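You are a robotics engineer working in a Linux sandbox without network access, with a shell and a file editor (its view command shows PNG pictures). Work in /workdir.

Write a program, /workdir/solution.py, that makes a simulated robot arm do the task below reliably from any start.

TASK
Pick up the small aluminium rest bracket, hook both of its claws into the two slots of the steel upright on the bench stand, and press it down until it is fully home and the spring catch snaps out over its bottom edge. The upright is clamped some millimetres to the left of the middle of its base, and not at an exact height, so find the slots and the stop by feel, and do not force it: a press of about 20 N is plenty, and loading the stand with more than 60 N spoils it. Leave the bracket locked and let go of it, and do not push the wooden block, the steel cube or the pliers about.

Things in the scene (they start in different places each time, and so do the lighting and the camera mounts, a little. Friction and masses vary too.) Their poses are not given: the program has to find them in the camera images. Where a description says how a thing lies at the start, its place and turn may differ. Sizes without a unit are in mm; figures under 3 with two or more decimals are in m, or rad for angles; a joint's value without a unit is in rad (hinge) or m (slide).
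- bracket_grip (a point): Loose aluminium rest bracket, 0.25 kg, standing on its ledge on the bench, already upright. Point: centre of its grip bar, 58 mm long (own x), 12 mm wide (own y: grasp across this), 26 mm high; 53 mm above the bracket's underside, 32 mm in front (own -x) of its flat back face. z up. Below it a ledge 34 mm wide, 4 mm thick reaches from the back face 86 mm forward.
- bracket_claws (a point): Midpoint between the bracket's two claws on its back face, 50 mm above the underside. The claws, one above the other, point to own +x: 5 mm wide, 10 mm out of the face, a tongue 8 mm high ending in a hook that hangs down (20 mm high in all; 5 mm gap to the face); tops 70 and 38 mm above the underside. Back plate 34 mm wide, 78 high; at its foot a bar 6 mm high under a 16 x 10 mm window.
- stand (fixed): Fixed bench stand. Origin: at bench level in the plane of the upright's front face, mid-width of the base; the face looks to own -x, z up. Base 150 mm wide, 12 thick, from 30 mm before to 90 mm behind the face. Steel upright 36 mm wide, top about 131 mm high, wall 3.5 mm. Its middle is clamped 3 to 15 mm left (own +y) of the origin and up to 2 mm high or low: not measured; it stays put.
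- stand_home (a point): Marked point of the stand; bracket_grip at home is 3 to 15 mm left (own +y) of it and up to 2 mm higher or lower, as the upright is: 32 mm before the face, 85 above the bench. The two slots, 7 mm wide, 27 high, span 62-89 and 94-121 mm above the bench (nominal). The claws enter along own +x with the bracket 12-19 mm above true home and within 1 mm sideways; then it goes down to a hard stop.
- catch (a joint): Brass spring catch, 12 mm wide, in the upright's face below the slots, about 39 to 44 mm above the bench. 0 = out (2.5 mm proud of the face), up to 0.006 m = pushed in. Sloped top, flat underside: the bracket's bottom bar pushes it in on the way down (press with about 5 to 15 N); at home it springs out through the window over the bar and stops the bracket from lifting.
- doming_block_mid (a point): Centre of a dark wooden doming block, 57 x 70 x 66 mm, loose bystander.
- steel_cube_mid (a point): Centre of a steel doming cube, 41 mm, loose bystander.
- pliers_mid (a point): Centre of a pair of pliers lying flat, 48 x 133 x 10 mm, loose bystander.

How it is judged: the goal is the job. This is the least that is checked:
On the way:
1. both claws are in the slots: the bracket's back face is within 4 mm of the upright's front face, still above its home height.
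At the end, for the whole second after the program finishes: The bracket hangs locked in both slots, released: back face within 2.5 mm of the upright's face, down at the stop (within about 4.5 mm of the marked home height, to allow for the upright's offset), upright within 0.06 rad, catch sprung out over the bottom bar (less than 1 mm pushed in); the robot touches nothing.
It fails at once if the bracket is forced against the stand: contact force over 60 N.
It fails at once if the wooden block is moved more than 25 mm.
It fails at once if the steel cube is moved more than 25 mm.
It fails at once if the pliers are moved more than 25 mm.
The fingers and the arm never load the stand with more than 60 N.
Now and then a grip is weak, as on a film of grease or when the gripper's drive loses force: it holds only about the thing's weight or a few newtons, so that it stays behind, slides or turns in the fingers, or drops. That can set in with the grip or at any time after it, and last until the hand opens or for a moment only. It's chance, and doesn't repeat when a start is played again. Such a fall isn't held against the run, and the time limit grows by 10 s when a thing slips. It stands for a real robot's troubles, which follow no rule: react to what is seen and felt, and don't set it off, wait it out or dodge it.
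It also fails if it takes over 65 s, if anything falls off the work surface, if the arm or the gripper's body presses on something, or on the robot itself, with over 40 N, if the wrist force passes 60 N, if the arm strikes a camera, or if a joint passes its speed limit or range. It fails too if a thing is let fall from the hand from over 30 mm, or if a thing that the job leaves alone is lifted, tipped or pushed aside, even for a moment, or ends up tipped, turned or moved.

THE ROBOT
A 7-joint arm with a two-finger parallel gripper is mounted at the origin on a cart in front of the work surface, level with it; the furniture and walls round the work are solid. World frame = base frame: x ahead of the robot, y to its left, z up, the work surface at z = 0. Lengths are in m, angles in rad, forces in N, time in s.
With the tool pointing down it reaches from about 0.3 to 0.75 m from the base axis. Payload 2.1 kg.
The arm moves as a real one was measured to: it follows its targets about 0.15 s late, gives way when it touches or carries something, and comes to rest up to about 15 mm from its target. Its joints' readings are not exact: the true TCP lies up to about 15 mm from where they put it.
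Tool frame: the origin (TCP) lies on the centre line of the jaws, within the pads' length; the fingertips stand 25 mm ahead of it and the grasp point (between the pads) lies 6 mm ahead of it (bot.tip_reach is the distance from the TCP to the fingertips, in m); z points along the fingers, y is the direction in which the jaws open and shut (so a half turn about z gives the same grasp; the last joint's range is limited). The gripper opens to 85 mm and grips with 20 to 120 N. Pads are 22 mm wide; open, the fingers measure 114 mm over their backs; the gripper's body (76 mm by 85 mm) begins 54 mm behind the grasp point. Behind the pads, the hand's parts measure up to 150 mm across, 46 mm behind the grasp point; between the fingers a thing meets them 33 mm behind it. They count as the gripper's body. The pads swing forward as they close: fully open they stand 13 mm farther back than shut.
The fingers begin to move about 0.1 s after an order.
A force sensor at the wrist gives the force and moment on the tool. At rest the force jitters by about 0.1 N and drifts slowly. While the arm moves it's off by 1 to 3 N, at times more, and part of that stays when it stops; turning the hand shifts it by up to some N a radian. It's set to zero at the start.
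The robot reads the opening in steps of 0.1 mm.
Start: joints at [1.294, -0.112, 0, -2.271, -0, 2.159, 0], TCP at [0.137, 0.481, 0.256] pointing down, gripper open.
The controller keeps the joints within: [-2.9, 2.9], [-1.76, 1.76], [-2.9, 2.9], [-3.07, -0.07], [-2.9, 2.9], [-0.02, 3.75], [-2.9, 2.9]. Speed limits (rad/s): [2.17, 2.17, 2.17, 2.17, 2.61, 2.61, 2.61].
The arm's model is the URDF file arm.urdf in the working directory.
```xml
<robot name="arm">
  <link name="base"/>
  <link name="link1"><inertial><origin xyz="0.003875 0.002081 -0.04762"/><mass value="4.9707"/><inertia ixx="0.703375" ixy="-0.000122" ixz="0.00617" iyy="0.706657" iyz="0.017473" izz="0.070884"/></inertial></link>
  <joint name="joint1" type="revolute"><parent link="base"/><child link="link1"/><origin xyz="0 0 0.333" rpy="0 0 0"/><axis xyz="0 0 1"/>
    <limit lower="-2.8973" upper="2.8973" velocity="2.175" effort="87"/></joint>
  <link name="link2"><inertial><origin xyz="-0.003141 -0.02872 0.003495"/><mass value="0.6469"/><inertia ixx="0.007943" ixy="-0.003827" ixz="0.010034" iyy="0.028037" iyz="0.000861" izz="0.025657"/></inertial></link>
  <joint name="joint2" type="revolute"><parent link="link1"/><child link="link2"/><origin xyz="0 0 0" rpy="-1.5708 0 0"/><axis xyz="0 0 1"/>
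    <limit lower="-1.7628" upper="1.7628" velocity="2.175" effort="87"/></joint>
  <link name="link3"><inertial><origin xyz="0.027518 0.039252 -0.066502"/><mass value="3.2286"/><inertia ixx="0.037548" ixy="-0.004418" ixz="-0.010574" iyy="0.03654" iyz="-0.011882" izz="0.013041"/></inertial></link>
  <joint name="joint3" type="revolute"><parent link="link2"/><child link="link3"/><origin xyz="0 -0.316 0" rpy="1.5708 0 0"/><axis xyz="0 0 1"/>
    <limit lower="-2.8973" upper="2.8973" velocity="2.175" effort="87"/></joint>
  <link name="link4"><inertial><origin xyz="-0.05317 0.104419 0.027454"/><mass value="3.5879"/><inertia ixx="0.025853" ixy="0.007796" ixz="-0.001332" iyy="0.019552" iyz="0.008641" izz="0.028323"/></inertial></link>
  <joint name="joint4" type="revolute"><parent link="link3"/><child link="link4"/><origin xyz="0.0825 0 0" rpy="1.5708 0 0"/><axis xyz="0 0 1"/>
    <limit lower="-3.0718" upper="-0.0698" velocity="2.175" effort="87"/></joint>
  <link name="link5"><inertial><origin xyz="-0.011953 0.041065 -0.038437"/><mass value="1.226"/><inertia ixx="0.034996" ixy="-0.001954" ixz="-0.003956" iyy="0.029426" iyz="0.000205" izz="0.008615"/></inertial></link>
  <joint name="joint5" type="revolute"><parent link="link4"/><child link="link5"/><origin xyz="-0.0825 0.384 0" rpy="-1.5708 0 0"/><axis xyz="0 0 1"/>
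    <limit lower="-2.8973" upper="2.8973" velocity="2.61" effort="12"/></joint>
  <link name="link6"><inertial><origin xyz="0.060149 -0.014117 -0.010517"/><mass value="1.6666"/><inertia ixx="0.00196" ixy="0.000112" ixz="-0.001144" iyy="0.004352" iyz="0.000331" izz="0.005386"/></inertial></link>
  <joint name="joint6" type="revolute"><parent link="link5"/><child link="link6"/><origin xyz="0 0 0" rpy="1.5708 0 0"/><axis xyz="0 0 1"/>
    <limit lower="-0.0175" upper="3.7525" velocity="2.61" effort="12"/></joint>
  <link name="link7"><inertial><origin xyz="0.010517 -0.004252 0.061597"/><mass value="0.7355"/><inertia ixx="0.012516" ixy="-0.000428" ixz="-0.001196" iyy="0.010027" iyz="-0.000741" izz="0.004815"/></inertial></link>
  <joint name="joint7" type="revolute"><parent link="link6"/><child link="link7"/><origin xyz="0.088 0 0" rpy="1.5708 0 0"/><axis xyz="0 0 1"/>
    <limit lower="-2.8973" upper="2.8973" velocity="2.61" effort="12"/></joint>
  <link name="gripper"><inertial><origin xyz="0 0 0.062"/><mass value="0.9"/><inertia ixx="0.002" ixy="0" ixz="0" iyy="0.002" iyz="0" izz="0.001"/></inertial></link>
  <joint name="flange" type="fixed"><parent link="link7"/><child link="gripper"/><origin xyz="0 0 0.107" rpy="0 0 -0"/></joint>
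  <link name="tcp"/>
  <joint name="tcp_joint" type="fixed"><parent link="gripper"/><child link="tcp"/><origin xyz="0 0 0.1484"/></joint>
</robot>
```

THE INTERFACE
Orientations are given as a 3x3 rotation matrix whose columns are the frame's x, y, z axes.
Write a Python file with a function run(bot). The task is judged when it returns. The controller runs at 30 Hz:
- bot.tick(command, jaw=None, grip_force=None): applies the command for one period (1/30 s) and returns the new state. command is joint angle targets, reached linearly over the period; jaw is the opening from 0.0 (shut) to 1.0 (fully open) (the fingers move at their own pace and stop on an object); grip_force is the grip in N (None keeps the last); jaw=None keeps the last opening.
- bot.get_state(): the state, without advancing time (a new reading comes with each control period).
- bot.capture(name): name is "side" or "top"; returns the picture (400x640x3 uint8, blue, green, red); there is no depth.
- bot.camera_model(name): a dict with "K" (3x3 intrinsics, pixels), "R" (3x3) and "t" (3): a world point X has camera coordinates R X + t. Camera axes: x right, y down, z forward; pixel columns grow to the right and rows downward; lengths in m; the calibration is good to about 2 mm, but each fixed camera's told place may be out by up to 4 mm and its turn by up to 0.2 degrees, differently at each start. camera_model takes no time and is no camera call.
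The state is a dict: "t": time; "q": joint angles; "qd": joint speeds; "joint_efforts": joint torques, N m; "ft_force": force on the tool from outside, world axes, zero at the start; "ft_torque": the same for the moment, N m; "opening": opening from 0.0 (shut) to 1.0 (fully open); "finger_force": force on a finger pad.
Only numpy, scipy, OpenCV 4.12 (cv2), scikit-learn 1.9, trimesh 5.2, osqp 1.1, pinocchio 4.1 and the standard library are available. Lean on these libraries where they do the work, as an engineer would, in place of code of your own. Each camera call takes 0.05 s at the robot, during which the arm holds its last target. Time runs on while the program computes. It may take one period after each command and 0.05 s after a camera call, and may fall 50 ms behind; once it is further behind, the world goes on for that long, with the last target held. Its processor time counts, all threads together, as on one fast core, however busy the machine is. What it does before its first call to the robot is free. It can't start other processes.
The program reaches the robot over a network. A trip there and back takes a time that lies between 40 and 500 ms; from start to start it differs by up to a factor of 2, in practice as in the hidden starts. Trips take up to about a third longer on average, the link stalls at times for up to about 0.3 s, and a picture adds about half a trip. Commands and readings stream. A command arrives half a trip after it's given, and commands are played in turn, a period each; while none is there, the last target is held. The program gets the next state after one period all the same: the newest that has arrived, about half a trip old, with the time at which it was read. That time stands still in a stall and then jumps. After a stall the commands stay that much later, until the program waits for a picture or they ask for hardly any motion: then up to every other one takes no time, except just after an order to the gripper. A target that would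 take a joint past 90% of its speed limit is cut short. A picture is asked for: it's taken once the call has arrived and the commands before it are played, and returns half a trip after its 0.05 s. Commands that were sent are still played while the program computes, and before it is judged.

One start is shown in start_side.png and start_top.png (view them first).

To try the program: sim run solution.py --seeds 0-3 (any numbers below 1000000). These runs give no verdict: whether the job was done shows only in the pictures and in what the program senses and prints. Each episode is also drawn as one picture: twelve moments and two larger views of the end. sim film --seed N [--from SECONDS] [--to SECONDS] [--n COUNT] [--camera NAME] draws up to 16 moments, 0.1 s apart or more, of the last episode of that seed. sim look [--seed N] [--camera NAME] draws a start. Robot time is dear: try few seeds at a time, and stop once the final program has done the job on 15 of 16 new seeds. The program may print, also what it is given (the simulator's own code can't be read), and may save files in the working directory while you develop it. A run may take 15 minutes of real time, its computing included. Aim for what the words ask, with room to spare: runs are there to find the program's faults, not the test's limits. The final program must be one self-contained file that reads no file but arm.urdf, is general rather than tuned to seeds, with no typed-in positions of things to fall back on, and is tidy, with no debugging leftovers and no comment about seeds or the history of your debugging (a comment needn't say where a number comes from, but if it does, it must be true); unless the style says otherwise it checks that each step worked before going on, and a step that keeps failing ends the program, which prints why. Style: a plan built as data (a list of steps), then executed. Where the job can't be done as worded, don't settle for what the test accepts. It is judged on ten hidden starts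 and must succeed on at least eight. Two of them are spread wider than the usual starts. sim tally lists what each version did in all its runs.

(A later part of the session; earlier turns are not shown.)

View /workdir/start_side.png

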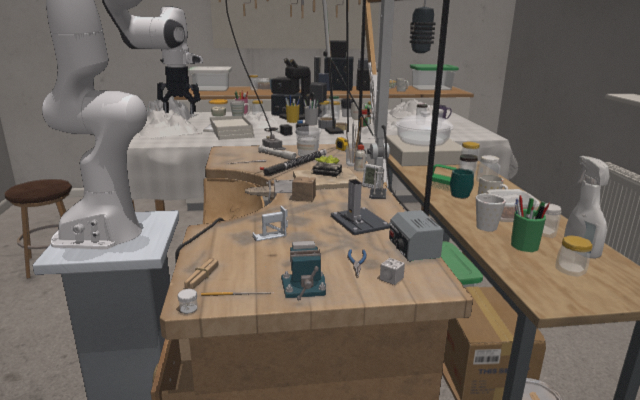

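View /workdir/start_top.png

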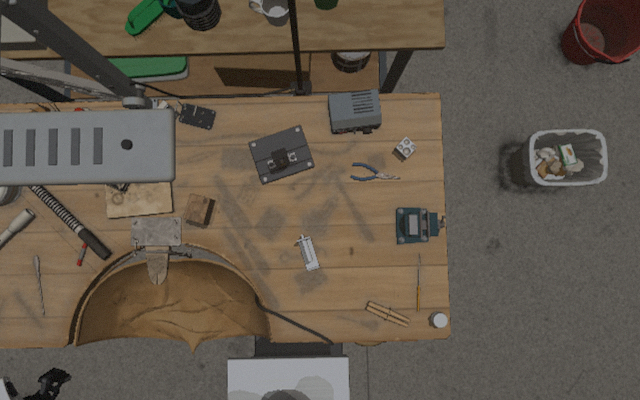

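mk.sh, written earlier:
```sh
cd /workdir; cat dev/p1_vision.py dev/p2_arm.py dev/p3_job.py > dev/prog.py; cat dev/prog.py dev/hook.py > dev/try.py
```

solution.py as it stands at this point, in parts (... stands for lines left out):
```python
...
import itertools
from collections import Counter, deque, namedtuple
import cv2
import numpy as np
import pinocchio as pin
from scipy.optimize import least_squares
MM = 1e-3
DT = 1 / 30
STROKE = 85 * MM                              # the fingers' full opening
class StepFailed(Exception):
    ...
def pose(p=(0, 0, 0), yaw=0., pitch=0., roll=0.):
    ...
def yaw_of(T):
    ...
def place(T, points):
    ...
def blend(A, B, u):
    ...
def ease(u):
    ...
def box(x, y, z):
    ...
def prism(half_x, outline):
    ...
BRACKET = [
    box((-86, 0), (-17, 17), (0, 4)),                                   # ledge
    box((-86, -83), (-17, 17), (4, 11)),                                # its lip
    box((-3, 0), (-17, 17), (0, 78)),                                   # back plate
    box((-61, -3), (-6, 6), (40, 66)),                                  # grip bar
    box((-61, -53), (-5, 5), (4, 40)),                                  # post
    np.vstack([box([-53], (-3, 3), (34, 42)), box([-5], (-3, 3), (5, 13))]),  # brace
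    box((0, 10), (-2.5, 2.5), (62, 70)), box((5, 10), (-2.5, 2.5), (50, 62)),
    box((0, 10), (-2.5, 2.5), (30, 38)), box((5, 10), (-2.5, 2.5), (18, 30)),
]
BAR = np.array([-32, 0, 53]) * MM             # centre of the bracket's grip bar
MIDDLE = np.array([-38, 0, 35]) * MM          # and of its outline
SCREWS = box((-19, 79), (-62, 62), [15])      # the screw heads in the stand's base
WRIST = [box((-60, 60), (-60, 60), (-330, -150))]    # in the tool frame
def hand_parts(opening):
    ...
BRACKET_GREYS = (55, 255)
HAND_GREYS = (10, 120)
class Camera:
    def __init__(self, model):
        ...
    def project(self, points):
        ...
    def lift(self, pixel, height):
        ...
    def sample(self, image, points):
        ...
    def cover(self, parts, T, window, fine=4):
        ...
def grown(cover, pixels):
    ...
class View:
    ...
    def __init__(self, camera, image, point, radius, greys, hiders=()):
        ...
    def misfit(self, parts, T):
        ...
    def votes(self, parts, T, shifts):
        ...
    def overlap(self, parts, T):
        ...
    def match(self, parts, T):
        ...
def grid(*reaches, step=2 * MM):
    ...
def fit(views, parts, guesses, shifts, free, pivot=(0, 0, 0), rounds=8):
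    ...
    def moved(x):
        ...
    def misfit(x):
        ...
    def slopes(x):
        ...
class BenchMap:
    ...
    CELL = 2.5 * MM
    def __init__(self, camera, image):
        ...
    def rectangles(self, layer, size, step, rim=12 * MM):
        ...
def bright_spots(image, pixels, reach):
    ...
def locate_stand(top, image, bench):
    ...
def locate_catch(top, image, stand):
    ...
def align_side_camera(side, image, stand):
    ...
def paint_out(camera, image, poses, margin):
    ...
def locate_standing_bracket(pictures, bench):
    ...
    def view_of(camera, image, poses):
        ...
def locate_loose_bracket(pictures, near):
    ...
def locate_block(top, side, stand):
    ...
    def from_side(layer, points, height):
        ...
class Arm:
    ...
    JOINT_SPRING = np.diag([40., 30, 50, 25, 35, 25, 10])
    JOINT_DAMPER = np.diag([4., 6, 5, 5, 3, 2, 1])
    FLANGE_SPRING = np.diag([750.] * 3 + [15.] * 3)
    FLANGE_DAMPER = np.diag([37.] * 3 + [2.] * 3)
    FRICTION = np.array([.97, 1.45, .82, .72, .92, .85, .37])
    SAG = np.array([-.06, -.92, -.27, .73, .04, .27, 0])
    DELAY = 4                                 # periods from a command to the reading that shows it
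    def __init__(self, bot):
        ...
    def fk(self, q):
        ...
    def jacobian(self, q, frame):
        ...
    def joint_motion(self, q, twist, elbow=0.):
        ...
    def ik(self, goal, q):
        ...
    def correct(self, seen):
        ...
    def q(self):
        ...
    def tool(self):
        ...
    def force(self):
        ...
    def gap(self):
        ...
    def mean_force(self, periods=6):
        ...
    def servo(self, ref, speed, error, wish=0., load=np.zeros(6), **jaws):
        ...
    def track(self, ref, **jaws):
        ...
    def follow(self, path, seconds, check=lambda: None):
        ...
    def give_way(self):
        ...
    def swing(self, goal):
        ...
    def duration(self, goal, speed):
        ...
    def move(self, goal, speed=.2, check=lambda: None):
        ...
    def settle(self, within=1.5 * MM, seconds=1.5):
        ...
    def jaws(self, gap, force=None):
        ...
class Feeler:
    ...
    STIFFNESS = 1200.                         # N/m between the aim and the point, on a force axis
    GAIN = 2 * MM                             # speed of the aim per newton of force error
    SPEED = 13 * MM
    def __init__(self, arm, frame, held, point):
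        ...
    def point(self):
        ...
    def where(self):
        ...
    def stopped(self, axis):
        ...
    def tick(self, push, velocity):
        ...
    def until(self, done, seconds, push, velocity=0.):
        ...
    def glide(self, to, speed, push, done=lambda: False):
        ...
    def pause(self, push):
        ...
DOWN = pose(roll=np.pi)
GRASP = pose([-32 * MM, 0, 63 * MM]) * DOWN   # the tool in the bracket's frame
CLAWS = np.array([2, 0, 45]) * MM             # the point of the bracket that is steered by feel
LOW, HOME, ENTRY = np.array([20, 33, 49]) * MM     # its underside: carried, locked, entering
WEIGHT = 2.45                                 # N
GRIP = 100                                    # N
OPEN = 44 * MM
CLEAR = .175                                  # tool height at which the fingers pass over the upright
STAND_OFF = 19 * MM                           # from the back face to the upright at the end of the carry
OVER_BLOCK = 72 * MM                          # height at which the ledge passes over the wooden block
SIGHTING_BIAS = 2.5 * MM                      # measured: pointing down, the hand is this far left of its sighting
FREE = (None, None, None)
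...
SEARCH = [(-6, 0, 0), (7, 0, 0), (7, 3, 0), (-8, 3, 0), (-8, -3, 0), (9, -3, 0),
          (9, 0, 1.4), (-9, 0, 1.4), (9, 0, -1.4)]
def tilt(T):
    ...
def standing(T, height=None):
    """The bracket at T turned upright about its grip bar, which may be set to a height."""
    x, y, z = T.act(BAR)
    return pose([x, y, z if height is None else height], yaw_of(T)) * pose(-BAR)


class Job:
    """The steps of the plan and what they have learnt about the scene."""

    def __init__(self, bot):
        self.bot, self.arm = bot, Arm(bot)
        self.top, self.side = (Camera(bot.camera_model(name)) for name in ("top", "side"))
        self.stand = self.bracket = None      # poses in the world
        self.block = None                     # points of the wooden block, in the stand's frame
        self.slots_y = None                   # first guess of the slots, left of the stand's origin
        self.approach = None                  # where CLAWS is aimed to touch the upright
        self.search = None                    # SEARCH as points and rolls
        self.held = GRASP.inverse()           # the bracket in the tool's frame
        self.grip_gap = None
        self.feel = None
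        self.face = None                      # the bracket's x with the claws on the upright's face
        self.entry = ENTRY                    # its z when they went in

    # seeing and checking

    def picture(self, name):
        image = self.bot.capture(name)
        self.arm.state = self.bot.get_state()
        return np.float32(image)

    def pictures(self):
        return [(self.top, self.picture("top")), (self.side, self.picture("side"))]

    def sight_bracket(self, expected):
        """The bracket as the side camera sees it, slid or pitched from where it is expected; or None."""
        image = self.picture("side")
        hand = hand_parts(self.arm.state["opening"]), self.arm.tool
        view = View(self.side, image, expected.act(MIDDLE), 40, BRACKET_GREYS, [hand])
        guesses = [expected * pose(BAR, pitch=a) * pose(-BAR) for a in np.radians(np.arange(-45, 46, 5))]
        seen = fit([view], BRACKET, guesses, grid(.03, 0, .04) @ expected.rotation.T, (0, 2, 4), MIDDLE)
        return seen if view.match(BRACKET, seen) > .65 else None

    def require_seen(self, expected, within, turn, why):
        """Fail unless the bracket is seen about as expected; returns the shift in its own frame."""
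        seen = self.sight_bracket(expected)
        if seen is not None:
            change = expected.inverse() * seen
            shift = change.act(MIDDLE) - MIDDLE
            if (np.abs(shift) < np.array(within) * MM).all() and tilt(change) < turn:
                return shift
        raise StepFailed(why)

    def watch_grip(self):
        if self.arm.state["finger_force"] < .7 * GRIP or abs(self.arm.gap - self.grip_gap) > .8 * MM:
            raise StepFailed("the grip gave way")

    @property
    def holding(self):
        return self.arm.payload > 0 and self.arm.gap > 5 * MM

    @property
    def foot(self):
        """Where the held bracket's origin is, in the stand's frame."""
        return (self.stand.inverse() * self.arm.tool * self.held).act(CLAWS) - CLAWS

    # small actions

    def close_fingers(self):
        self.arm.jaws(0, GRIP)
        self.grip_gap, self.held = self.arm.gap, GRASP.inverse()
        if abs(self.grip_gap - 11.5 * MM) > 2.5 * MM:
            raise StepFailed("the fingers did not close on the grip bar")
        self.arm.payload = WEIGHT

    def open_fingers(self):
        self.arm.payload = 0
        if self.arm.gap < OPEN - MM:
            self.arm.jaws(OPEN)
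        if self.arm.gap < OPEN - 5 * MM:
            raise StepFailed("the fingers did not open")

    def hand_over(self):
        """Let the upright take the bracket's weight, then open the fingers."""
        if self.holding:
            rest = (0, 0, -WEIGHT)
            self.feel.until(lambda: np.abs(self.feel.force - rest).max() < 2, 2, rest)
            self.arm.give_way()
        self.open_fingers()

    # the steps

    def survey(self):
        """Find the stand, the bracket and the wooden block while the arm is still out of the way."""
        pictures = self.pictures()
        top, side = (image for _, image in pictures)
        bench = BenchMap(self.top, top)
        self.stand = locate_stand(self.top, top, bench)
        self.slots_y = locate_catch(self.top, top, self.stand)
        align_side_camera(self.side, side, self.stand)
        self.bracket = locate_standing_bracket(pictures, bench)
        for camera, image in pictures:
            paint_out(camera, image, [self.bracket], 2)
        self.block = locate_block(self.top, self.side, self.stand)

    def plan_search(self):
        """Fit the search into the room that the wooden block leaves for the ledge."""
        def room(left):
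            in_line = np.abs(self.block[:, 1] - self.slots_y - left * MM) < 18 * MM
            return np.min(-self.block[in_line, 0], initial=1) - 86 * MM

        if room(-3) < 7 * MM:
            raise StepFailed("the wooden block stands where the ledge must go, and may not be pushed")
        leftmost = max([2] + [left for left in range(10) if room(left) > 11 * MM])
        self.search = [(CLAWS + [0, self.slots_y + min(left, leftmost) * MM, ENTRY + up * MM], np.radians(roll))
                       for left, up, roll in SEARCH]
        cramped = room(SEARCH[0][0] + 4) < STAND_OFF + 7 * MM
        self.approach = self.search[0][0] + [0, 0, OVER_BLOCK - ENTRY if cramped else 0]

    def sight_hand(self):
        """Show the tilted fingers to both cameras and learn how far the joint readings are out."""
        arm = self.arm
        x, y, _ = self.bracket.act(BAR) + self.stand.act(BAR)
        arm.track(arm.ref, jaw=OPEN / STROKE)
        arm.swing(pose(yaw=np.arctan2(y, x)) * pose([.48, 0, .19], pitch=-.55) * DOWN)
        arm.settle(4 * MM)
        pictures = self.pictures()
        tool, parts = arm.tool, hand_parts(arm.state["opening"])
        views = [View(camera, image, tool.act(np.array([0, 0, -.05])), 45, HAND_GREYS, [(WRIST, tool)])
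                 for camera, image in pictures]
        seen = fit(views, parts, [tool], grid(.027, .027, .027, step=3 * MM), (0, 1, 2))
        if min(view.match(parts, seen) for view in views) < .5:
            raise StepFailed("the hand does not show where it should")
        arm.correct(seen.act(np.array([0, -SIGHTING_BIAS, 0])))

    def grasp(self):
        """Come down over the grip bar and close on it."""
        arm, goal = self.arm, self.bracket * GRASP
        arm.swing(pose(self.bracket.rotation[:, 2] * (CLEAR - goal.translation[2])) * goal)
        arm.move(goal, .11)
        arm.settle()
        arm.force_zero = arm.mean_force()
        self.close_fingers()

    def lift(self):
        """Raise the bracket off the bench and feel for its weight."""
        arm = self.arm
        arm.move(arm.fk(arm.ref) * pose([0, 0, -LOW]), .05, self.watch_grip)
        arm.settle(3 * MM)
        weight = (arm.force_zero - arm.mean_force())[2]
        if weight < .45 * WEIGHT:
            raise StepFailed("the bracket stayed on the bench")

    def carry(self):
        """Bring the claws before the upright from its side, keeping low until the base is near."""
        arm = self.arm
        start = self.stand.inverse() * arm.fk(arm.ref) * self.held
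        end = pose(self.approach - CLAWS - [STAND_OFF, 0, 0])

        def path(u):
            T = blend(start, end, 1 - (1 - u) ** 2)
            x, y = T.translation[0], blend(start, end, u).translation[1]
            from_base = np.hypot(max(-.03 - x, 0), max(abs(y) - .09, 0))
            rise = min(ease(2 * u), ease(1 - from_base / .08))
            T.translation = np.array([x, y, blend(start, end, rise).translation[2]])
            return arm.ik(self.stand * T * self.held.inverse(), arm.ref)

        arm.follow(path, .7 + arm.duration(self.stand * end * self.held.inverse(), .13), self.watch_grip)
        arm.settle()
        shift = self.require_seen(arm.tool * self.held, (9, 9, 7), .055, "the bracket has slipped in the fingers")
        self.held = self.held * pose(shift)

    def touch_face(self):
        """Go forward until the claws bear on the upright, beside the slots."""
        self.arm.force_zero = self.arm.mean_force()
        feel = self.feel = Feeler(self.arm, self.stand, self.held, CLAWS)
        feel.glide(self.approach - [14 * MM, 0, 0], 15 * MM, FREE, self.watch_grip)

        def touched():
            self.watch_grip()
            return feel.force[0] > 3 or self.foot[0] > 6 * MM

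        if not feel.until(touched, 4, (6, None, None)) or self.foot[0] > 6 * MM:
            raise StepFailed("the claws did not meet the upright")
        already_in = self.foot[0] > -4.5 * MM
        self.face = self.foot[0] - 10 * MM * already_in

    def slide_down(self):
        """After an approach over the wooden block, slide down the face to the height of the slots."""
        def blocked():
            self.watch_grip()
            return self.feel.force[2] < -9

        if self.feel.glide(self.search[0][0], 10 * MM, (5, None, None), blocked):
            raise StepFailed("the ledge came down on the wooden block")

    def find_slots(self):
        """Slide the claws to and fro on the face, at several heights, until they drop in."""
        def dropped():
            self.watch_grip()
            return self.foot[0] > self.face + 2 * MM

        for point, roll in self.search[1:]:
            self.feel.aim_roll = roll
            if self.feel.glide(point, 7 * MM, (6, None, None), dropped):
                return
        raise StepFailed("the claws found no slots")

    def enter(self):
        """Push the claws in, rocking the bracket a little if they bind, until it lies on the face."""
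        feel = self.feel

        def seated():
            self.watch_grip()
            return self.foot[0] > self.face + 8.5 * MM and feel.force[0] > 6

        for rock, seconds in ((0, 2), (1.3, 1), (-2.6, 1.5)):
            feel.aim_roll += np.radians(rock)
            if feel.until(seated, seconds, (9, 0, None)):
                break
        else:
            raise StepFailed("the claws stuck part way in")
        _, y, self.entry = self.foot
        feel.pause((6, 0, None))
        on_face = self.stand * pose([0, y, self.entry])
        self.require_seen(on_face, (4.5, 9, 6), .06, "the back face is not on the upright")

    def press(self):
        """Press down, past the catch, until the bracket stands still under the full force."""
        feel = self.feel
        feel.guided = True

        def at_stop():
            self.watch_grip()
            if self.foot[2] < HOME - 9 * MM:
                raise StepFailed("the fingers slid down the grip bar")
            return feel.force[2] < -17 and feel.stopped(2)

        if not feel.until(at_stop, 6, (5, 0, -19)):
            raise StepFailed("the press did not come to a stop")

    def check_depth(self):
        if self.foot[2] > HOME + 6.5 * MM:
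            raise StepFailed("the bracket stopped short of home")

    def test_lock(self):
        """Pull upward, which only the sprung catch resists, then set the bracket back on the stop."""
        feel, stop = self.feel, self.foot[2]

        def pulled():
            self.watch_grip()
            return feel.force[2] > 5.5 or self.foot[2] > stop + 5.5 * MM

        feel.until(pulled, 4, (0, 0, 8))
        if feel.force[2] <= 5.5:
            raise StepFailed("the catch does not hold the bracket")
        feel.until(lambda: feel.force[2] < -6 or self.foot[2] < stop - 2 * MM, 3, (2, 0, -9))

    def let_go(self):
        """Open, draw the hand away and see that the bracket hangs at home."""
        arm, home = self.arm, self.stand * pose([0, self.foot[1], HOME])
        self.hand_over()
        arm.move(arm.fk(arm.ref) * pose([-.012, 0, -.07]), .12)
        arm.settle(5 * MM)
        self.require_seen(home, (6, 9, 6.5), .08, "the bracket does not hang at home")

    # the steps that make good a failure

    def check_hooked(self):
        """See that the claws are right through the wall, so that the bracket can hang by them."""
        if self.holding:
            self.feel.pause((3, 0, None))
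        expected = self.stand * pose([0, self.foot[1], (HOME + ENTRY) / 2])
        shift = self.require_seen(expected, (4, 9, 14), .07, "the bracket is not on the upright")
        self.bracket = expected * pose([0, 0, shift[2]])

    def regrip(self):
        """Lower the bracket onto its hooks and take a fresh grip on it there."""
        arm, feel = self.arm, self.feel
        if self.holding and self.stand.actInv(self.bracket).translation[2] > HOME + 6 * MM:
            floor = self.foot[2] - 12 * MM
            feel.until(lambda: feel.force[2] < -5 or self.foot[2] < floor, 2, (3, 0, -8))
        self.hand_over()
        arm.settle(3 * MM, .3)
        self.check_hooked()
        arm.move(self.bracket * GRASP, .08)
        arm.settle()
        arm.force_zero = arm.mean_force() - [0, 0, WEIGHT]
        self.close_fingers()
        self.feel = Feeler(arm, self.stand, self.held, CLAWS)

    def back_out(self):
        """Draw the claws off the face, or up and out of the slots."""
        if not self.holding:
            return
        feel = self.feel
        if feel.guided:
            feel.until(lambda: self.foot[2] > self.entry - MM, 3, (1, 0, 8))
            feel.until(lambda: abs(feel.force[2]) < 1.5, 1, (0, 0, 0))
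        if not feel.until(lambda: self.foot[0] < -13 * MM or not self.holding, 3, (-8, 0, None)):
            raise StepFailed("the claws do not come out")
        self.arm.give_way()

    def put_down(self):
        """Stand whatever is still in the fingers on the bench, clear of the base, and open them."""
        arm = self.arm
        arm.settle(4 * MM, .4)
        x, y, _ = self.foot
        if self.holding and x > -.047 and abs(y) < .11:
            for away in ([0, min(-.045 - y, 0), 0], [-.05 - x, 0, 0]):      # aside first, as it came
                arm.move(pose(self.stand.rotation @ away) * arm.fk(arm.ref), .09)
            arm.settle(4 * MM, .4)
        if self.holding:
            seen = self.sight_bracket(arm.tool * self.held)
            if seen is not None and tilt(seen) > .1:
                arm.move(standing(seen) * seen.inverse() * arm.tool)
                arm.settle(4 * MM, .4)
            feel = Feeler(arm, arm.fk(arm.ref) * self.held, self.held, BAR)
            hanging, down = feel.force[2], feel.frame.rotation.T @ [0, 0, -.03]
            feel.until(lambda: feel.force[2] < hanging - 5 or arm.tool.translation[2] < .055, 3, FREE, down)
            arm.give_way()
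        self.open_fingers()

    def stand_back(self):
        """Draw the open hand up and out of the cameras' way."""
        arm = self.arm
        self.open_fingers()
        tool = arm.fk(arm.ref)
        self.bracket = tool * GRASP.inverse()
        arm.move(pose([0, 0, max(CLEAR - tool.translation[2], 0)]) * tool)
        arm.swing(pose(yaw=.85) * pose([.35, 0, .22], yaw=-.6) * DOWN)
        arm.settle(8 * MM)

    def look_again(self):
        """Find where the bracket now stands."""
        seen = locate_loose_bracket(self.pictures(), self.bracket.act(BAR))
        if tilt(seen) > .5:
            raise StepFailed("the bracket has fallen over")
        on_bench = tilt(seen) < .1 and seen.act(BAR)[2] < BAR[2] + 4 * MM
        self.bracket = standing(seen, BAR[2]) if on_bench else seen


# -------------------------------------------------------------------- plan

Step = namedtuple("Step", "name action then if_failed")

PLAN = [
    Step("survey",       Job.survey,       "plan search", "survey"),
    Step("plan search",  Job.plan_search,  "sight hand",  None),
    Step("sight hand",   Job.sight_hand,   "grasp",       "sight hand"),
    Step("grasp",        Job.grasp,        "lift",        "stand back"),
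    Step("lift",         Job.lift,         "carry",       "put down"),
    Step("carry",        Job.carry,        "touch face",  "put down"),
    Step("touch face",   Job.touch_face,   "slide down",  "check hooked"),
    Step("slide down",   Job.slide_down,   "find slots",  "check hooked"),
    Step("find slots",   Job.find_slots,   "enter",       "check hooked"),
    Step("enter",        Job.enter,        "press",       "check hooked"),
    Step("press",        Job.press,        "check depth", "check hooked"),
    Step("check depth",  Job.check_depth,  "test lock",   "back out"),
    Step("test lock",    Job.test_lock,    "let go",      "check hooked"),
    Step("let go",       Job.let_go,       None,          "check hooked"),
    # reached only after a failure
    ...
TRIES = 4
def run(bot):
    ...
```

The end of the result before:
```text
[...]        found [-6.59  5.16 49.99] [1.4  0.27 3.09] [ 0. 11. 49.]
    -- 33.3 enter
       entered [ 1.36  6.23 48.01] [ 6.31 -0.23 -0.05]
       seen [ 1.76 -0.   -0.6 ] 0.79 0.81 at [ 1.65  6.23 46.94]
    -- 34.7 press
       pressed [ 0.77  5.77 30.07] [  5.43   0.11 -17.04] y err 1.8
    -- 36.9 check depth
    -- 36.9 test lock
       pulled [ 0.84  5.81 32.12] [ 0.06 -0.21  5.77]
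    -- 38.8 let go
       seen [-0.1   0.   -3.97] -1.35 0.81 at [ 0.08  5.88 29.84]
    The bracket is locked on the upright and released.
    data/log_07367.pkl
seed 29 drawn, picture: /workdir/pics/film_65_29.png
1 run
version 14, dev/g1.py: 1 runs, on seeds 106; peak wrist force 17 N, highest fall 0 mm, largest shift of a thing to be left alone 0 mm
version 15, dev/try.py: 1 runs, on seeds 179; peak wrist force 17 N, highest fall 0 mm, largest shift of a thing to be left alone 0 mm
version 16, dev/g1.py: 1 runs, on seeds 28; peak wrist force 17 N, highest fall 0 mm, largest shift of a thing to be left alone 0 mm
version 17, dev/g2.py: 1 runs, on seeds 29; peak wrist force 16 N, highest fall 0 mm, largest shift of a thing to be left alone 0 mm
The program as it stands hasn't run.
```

```bash
cd /workdir && sh dev/mk.sh && grep -v '#D$' dev/prog.py > solution.py && python3 - <<'E'
import ast,re
s=open('solution.py').read(); t=ast.parse(s)
print('long',[i+1 for i,l in enumerate(s.split('\n')) if len(l)>120])
names=set()
for n in ast.walk(t):
    if isinstance(n,(ast.FunctionDef,ast.ClassDef)): names.add(n.name)
    if isinstance(n,ast.Name) and isinstance(n.ctx,ast.Store): names.add(n.id)
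    if isinstance(n,ast.Attribute) and isinstance(n.ctx,ast.Store): names.add(n.attr)
print('used once',[n for n in names if len(re.findall(r'\b'+n+r'\b',s))<2])
E
grep -n 'print\|open(\|seed\|urdf\|stand_off' solution.py; sim run solution.py --seeds 200-203
```

```text
long []
used once ['run']
329:    """Points of the wooden block's footprint, in the stand's frame, if it stands near the front; else none.
378:        self.model = pin.buildModelFromUrdf("arm.urdf")
1015:                print(f"Stopping: '{step.name}' failed {failures[step.name]} time(s): {why}.")
1017:            print(f"'{step.name}' failed: {why}. Going on with '{step.if_failed}'.")
1019:    print("The bracket is locked on the upright and released.")
seed 200: ran (34.25 s, 0.9 s of it while the program computed)
  peaks (forces smoothed over 0.04 s; joint_speed as a share of its limit): {'wrist_N': 17.0, 'joint_speed': 0.51}
  printed:
    'lift' failed: the grip gave way. Going on with 'put down'.
    The bracket is locked on the upright and released.
seed 201: ran (25.21 s, 0.79 s of it while the program computed)
  peaks (forces smoothed over 0.04 s; joint_speed as a share of its limit): {'wrist_N': 16.28, 'joint_speed': 0.51}
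  printed:
    The bracket is locked on the upright and released.
seed 202: ran (23.31 s, 0.75 s of it while the program computed)
  peaks (forces smoothed over 0.04 s; joint_speed as a share of its limit): {'wrist_N': 15.58, 'joint_speed': 0.52}
  printed:
    The bracket is locked on the upright and released.
seed 203: ran (24.47 s, 0.82 s of it while the program computed)
  peaks (forces smoothed over 0.04 s; joint_speed as a share of its limit): {'wrist_N': 16.2, 'joint_speed': 0.51}
  printed:
    The bracket is locked on the upright and released.
seed 200 drawn, picture: /workdir/pics/film_70_200.png
seed 201 drawn, picture: /workdir/pics/film_70_201.png
seed 202 drawn, picture: /workdir/pics/film_70_202.png
seed 203 drawn, picture: /workdir/pics/film_70_203.png
4 run
```

View /workdir/pics/film_70_200.png

```bash
cd /workdir && sim run solution.py --seeds 204-209; sim tally | tail -2
```

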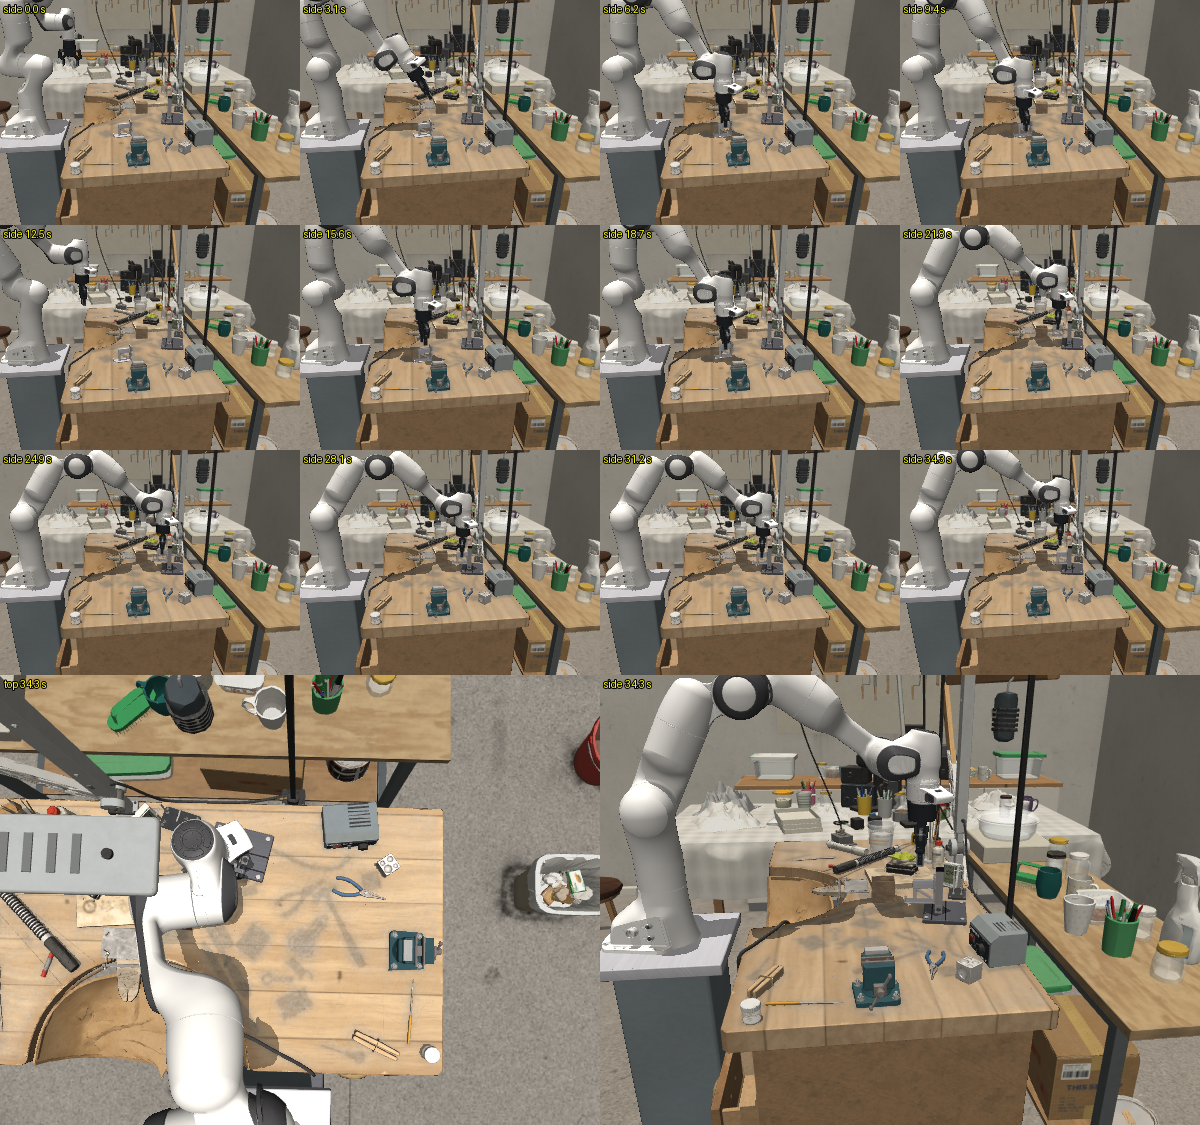

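```text
seed 204: ran (23.67 s, 0.53 s of it while the program computed)
  peaks (forces smoothed over 0.04 s; joint_speed as a share of its limit): {'wrist_N': 16.07, 'joint_speed': 0.52}
  printed:
    The bracket is locked on the upright and released.
seed 205: ran (24.52 s, 0.79 s of it while the program computed)
  peaks (forces smoothed over 0.04 s; joint_speed as a share of its limit): {'wrist_N': 16.61, 'joint_speed': 0.53}
  printed:
    The bracket is locked on the upright and released.
seed 206: ran (24.05 s, 0.68 s of it while the program computed)
  peaks (forces smoothed over 0.04 s; joint_speed as a share of its limit): {'wrist_N': 17.06, 'joint_speed': 0.53}
  printed:
    The bracket is locked on the upright and released.
seed 207: ran (23.6 s, 0.54 s of it while the program computed)
  peaks (forces smoothed over 0.04 s; joint_speed as a share of its limit): {'wrist_N': 16.74, 'joint_speed': 0.52}
  printed:
    The bracket is locked on the upright and released.
seed 208: ran (23.06 s, 0.57 s of it while the program computed)
  peaks (forces smoothed over 0.04 s; joint_speed as a share of its limit): {'wrist_N': 16.88, 'joint_speed': 0.51}
  printed:
    The bracket is locked on the upright and released.
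seed 209: ran (23.26 s, 0.79 s of it while the program computed)
  peaks (forces smoothed over 0.04 s; joint_speed as a share of its limit): {'wrist_N': 16.14, 'joint_speed': 0.51}
  printed:
    The bracket is locked on the upright and released.
seed 204 drawn, picture: /workdir/pics/film_76_204.png
seed 205 drawn, picture: /workdir/pics/film_76_205.png
seed 206 drawn, picture: /workdir/pics/film_76_206.png
seed 207 drawn, picture: /workdir/pics/film_76_207.png
seed 208 drawn, picture: /workdir/pics/film_76_208.png
seed 209 drawn, picture: /workdir/pics/film_76_209.png
6 run
version 17, dev/g2.py: 1 runs, on seeds 29; peak wrist force 16 N, highest fall 0 mm, largest shift of a thing to be left alone 0 mm
version 18, solution.py as it stands: 10 runs, on seeds 200-209; peak wrist force 17 N, highest fall 0 mm, largest shift of a thing to be left alone 0 mm
```

```bash
cd /workdir && sim run solution.py --seeds 210-215; sim tally | tail -1
```

```text
seed 210: ran (22.69 s, 0.74 s of it while the program computed)
  peaks (forces smoothed over 0.04 s; joint_speed as a share of its limit): {'wrist_N': 16.94, 'joint_speed': 0.51}
  printed:
    The bracket is locked on the upright and released.
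seed 211: ran (34.32 s, 1.15 s of it while the program computed)
  peaks (forces smoothed over 0.04 s; joint_speed as a share of its limit): {'wrist_N': 15.82, 'joint_speed': 0.62}
  printed:
    'lift' failed: the grip gave way. Going on with 'put down'.
    The bracket is locked on the upright and released.
seed 212: ran (23.7 s, 0.62 s of it while the program computed)
  peaks (forces smoothed over 0.04 s; joint_speed as a share of its limit): {'wrist_N': 17.17, 'joint_speed': 0.53}
  printed:
    The bracket is locked on the upright and released.
seed 213: ran (22.62 s, 0.48 s of it while the program computed)
  peaks (forces smoothed over 0.04 s; joint_speed as a share of its limit): {'wrist_N': 16.24, 'joint_speed': 0.53}
  printed:
    The bracket is locked on the upright and released.
seed 214: stopped at 65.00 s: out of time (65.0 s, 2.19 s of it while the program computed)
  peaks (forces smoothed over 0.04 s; joint_speed as a share of its limit): {'wrist_N': 19.15, 'joint_speed': 0.52}
  printed:
    'grasp' failed: the fingers did not close on the grip bar. Going on with 'stand back'.
    'stand back' failed: the hand ran into something. Going on with 'stand back'.
    'grasp' failed: the fingers did not close on the grip bar. Going on with 'stand back'.
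    'stand back' failed: the fingers did not open. Going on with 'stand back'.
    'lift' failed: the grip gave way. Going on with 'put down'.
    'lift' failed: the grip gave way. Going on with 'put down'.
    'carry' failed: the bracket has slipped in the fingers. Going on with 'put down'.
seed 215: ran (23.24 s, 0.7 s of it while the program computed)
  peaks (forces smoothed over 0.04 s; joint_speed as a share of its limit): {'wrist_N': 16.12, 'joint_speed': 0.52}
  printed:
    The bracket is locked on the upright and released.
seed 210 drawn, picture: /workdir/pics/film_82_210.png
seed 211 drawn, picture: /workdir/pics/film_82_211.png
seed 212 drawn, picture: /workdir/pics/film_82_212.png
seed 213 drawn, picture: /workdir/pics/film_82_213.png
seed 214 drawn, picture: /workdir/pics/film_82_214.png
seed 215 drawn, picture: /workdir/pics/film_82_215.png
6 run
version 18, solution.py as it stands: 16 runs, on seeds 200-215; peak wrist force 19 N, highest fall 0 mm, largest shift of a thing to be left alone 0 mm
```

View /workdir/pics/film_82_214.png

```bash
cd /workdir && sim film --seed 214 --from 2.5 --to 13 --n 16 --camera side; sim look --seed 214 --camera top;  sim look --seed 214 --camera side
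```

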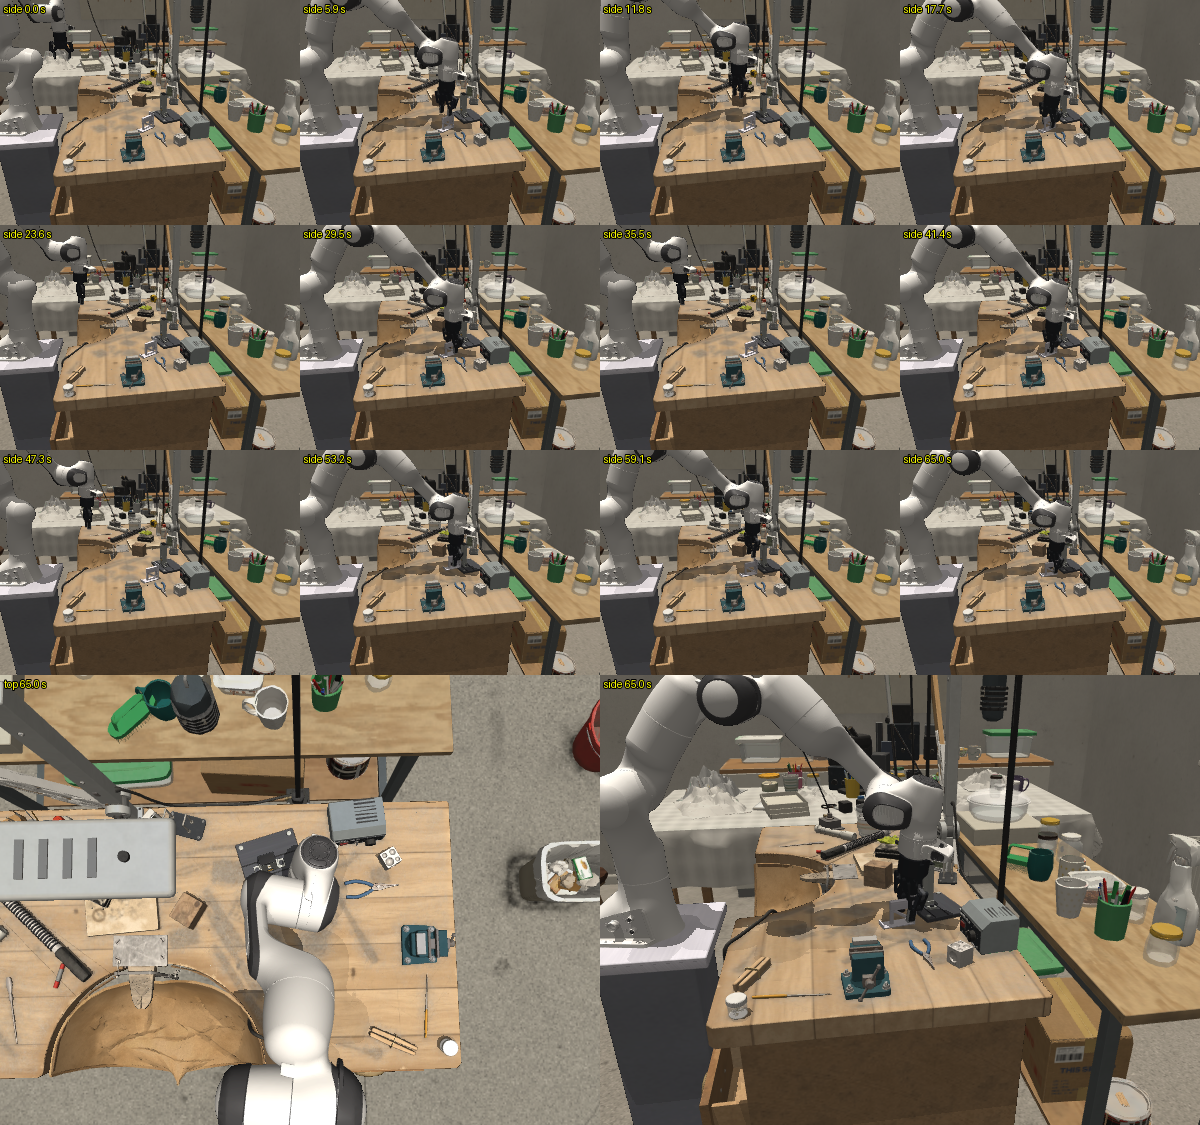

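```text
picture: /workdir/pics/part_2_214.png
picture: /workdir/pics/look_97.png
picture: /workdir/pics/look_98.png
```

View /workdir/pics/part_2_214.png

```bash
cd /workdir && cat > dev/short.py <<'E'
exec(open('dev/try.py').read())
E
python3 - <<'E'
s=open('/workdir/dev/try.py').read()
s=s.replace('''Job.sight_hand,   "grasp",''','''Job.sight_hand,   None,''')
open('/workdir/dev/short.py','w').write(s)
E
sim run dev/short.py --seeds 214
```

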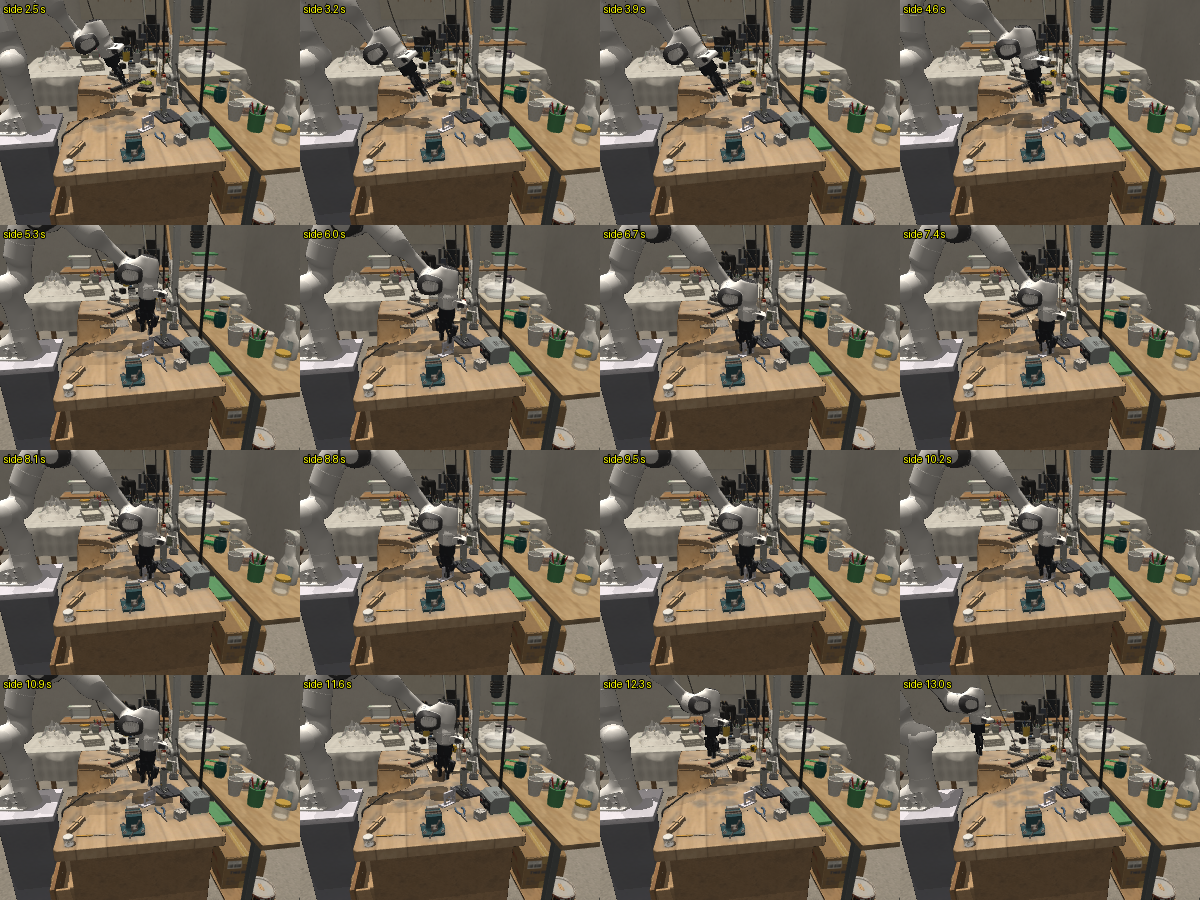

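```text
seed 214: ran (5.0 s, 0.7 s of it while the program computed)
  peaks (forces smoothed over 0.04 s; joint_speed as a share of its limit): {'wrist_N': 1.28, 'joint_speed': 0.52}
  printed:
    -- 0.0 survey
       ends [0.94 0.34 0.86 0.25]
       block 0.0 [-36.95  13.63   0.  ]
       stand [0.68 0.01 0.  ] 16 bracket [ 0.61 -0.09  0.  ] 36 catch 8.5
    -- 0.9 plan search
    -- 0.9 sight hand
       hand [-3.87 -2.98 39.74] [0.67 0.75]
    The bracket is locked on the upright and released.
    data/log_72220.pkl
seed 214 drawn, picture: /workdir/pics/film_83_214.png
1 run
```

```bash
cd /workdir && cat > dev/insp.py <<'E'
import sys;sys.path.insert(0,'dev')
from prog import *
import pickle, prog
np.set_printoptions(precision=2,suppress=True,linewidth=220)
L=pickle.load(open(f'data/log_{sys.argv[1]}.pkl','rb'))
class B:
    def get_state(s): return {'q':np.zeros(7)}
    def camera_model(s,n): return L['cam'][n]
    def capture(s,n): return next(p[1] for p in L['pics'] if p[0]==n)
j=Job(B()); raw=Camera(L['cam']['side']); j.survey()
print('K shift',j.side.K[:2,2]-raw.K[:2,2])
im=np.float32(L['pics'][1][1]); ex=raw.project(place(j.stand,SCREWS)); px,st=bright_spots(im,ex,5); print(px-ex,st)
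def crop(im,cam,c,r,marks=(),parts=None,T=None,f=6):
    u,v=np.round(cam.project(c)).astype(int)-r
    o=cv2.resize(np.uint8(im[v:v+2*r,u:u+2*r]),None,fx=f,fy=f,interpolation=cv2.INTER_CUBIC)
    for p,col in marks: cv2.circle(o,tuple(np.int32((p-[u-.5,v-.5])*f)),4,col,1)
    for part in parts or []: cv2.polylines(o,[cv2.convexHull(np.int32((cam.project(place(T,part))-[u-.5,v-.5])*f))],True,(0,255,0),1)
    return o
k=L['ticks'][L['pics'][3][2]-1]; tool=j.arm.fk(k['q']); parts=hand_parts(k['opening'])
a=crop(im,raw,j.stand.translation+[-.02,-.03,0],50,[(p,(0,255,0)) for p in ex]+[(p,(0,0,255)) for p in px],BRACKET,j.bracket)
b=crop(L['pics'][3][1],raw,tool.act(np.array([0,0,-.05])),50,(),parts,tool)
c=crop(L['pics'][2][1],j.top,tool.act(np.array([0,0,-.05])),50,(),parts,tool)
vs=[View(cam,np.float32(L['pics'][i][1]),tool.act(np.array([0,0,-.05])),45,HAND_GREYS,[(WRIST,tool)]) for cam,i in((j.top,2),(j.side,3))]
d=np.hstack([cv2.resize(np.uint8(127+127*v.weight*(2*v.thing-1)),(600,600),interpolation=0) for v in vs[::-1]]+[np.zeros((600,600),np.uint8)])
cv2.imwrite('pics/m.png',np.vstack([np.hstack([a,b,c]),cv2.cvtColor(d,cv2.COLOR_GRAY2BGR)]))
E
python3 dev/insp.py 72220
```

View /workdir/pics/m.png

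```text
   ends [0.94 0.34 0.86 0.25]
   block 0.0 [-36.95  13.63   0.  ]
   stand [0.68 0.01 0.  ] 16 bracket [ 0.61 -0.09  0.  ] 36 catch 8.5
K shift [-7.87  5.21]
[[-5.    5.  ]
 [-7.79  4.88]
 [-2.26  6.68]
 [-7.96  5.54]] [   0.   1472.87  398.46  131.94]
```

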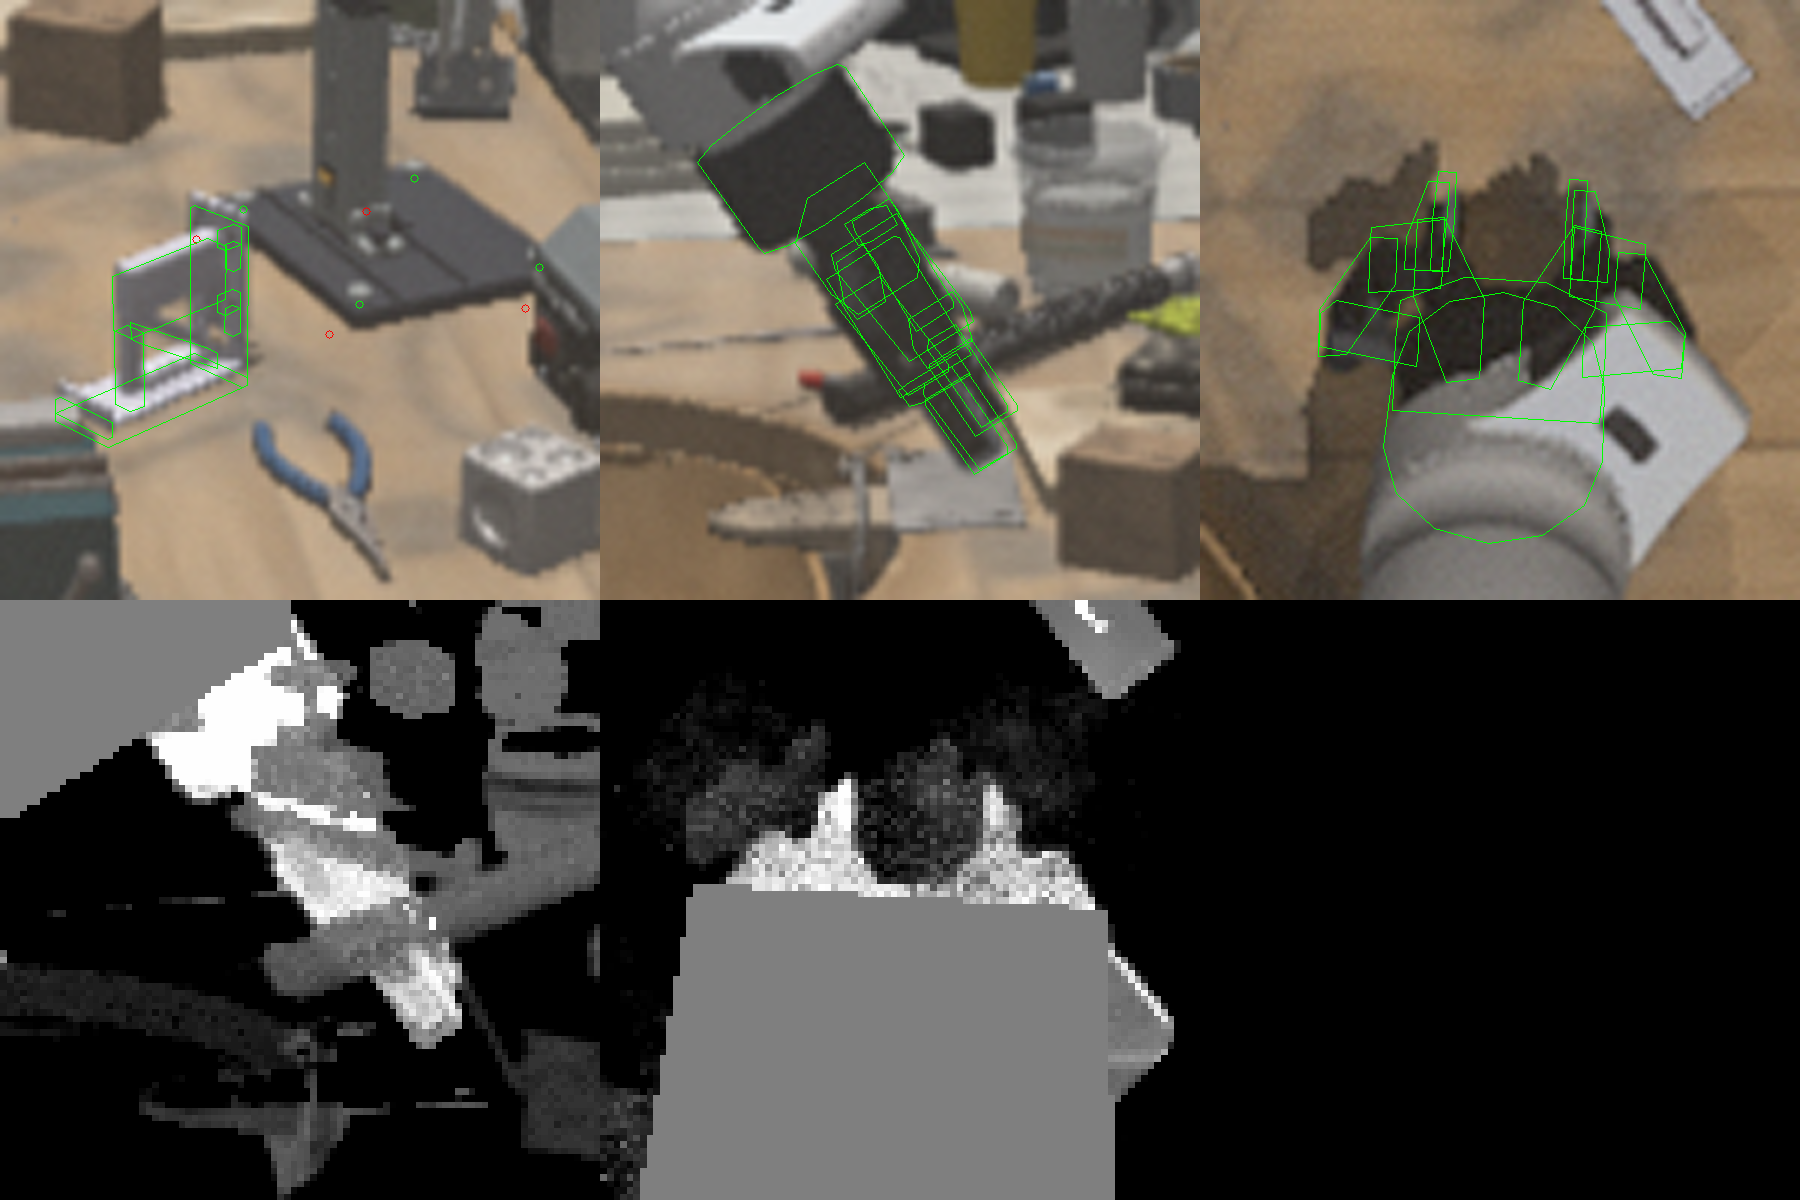

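```bash
cd /workdir && cat dev/blk2.py | head -20; cat > dev/al_data.py <<'E'
import sys;sys.path.insert(0,'dev')
from prog import *
import pickle,glob,io,contextlib
out={}
for f in sorted(glob.glob('data/log_*.pkl')+glob.glob('data/cap_*.pkl')):
    L=pickle.load(open(f,'rb'))
    try:
        if 'pics' in L and 'cam' in L:
            ims={n:next(p[1] for p in L['pics'] if p[0]==n) for n in('top','side')}; cam=L['cam']
        else: print(f,L.keys() if hasattr(L,'keys') else type(L)); continue
    except Exception as e: print(f,e); continue
    out[round(float(cam['top']['t'][0]),7)]=(f,ims,cam)
print(len(out)); pickle.dump(list(out.values()),open('data/starts.pk','wb'))
E
python3 dev/al_data.py | tail -30
```

```text
import sys;sys.path.insert(0,'dev')
from prog import *
import pickle,time,glob
np.set_printoptions(precision=2,suppress=True,linewidth=200)
out=[]
class B:
    def __init__(s,d):s.d=d
    def get_state(s):return {'q':np.zeros(7)}
    def camera_model(s,n):return s.d['cam'][n]
    def capture(s,n):return s.d['im'][n][0]
for k in range(len(glob.glob('data/cap_*'))):
    j=Job(B(pickle.load(open(f'data/cap_{k}.pkl','rb'))));t0=time.process_time();print(k);j.survey()
    try:j.plan_search()
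    except StepFailed as e:print(e)
    if k==0:print(time.process_time()-t0)
    S=j.stand;top=j.top
    x,y=np.meshgrid(np.arange(100,-260,-1)*MM,np.arange(200,-120,-1)*MM,indexing='ij')
    a=np.uint8(np.clip(top.sample(top.empty,place(S,np.dstack([x,y,x*0+.066])))*1.3,0,255));c=int(200-j.slots_y*1000)
    cv2.rectangle(a,(c-17,100),(c+17,196),(0,0,255));cv2.putText(a,'%d'%k,(2,12),0,.45,(0,255,255));P=j.block
    if len(P):cv2.polylines(a,[cv2.convexHull(np.int32(np.round(np.c_[200-P[:,1]*1e3,100-P[:,0]*1e3])))],True,(0,255,0))
data/cap_0.pkl dict_keys(['cam', 'im'])
data/cap_1.pkl dict_keys(['cam', 'im'])
data/cap_10.pkl dict_keys(['cam', 'im'])
data/cap_11.pkl dict_keys(['cam', 'im'])
data/cap_12.pkl dict_keys(['cam', 'im'])
data/cap_13.pkl dict_keys(['cam', 'im'])
data/cap_14.pkl dict_keys(['cam', 'im'])
data/cap_15.pkl dict_keys(['cam', 'im'])
data/cap_16.pkl dict_keys(['cam', 'im'])
data/cap_17.pkl dict_keys(['cam', 'im'])
data/cap_18.pkl dict_keys(['cam', 'im'])
data/cap_19.pkl dict_keys(['cam', 'im'])
data/cap_2.pkl dict_keys(['cam', 'im'])
data/cap_20.pkl dict_keys(['cam', 'im'])
data/cap_21.pkl dict_keys(['cam', 'im'])
data/cap_22.pkl dict_keys(['cam', 'im'])
data/cap_23.pkl dict_keys(['cam', 'im'])
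data/cap_3.pkl dict_keys(['cam', 'im'])
data/cap_4.pkl dict_keys(['cam', 'im'])
data/cap_5.pkl dict_keys(['cam', 'im'])
data/cap_6.pkl dict_keys(['cam', 'im'])
data/cap_7.pkl dict_keys(['cam', 'im'])
data/cap_8.pkl dict_keys(['cam', 'im'])
data/cap_9.pkl dict_keys(['cam', 'im'])
39
```

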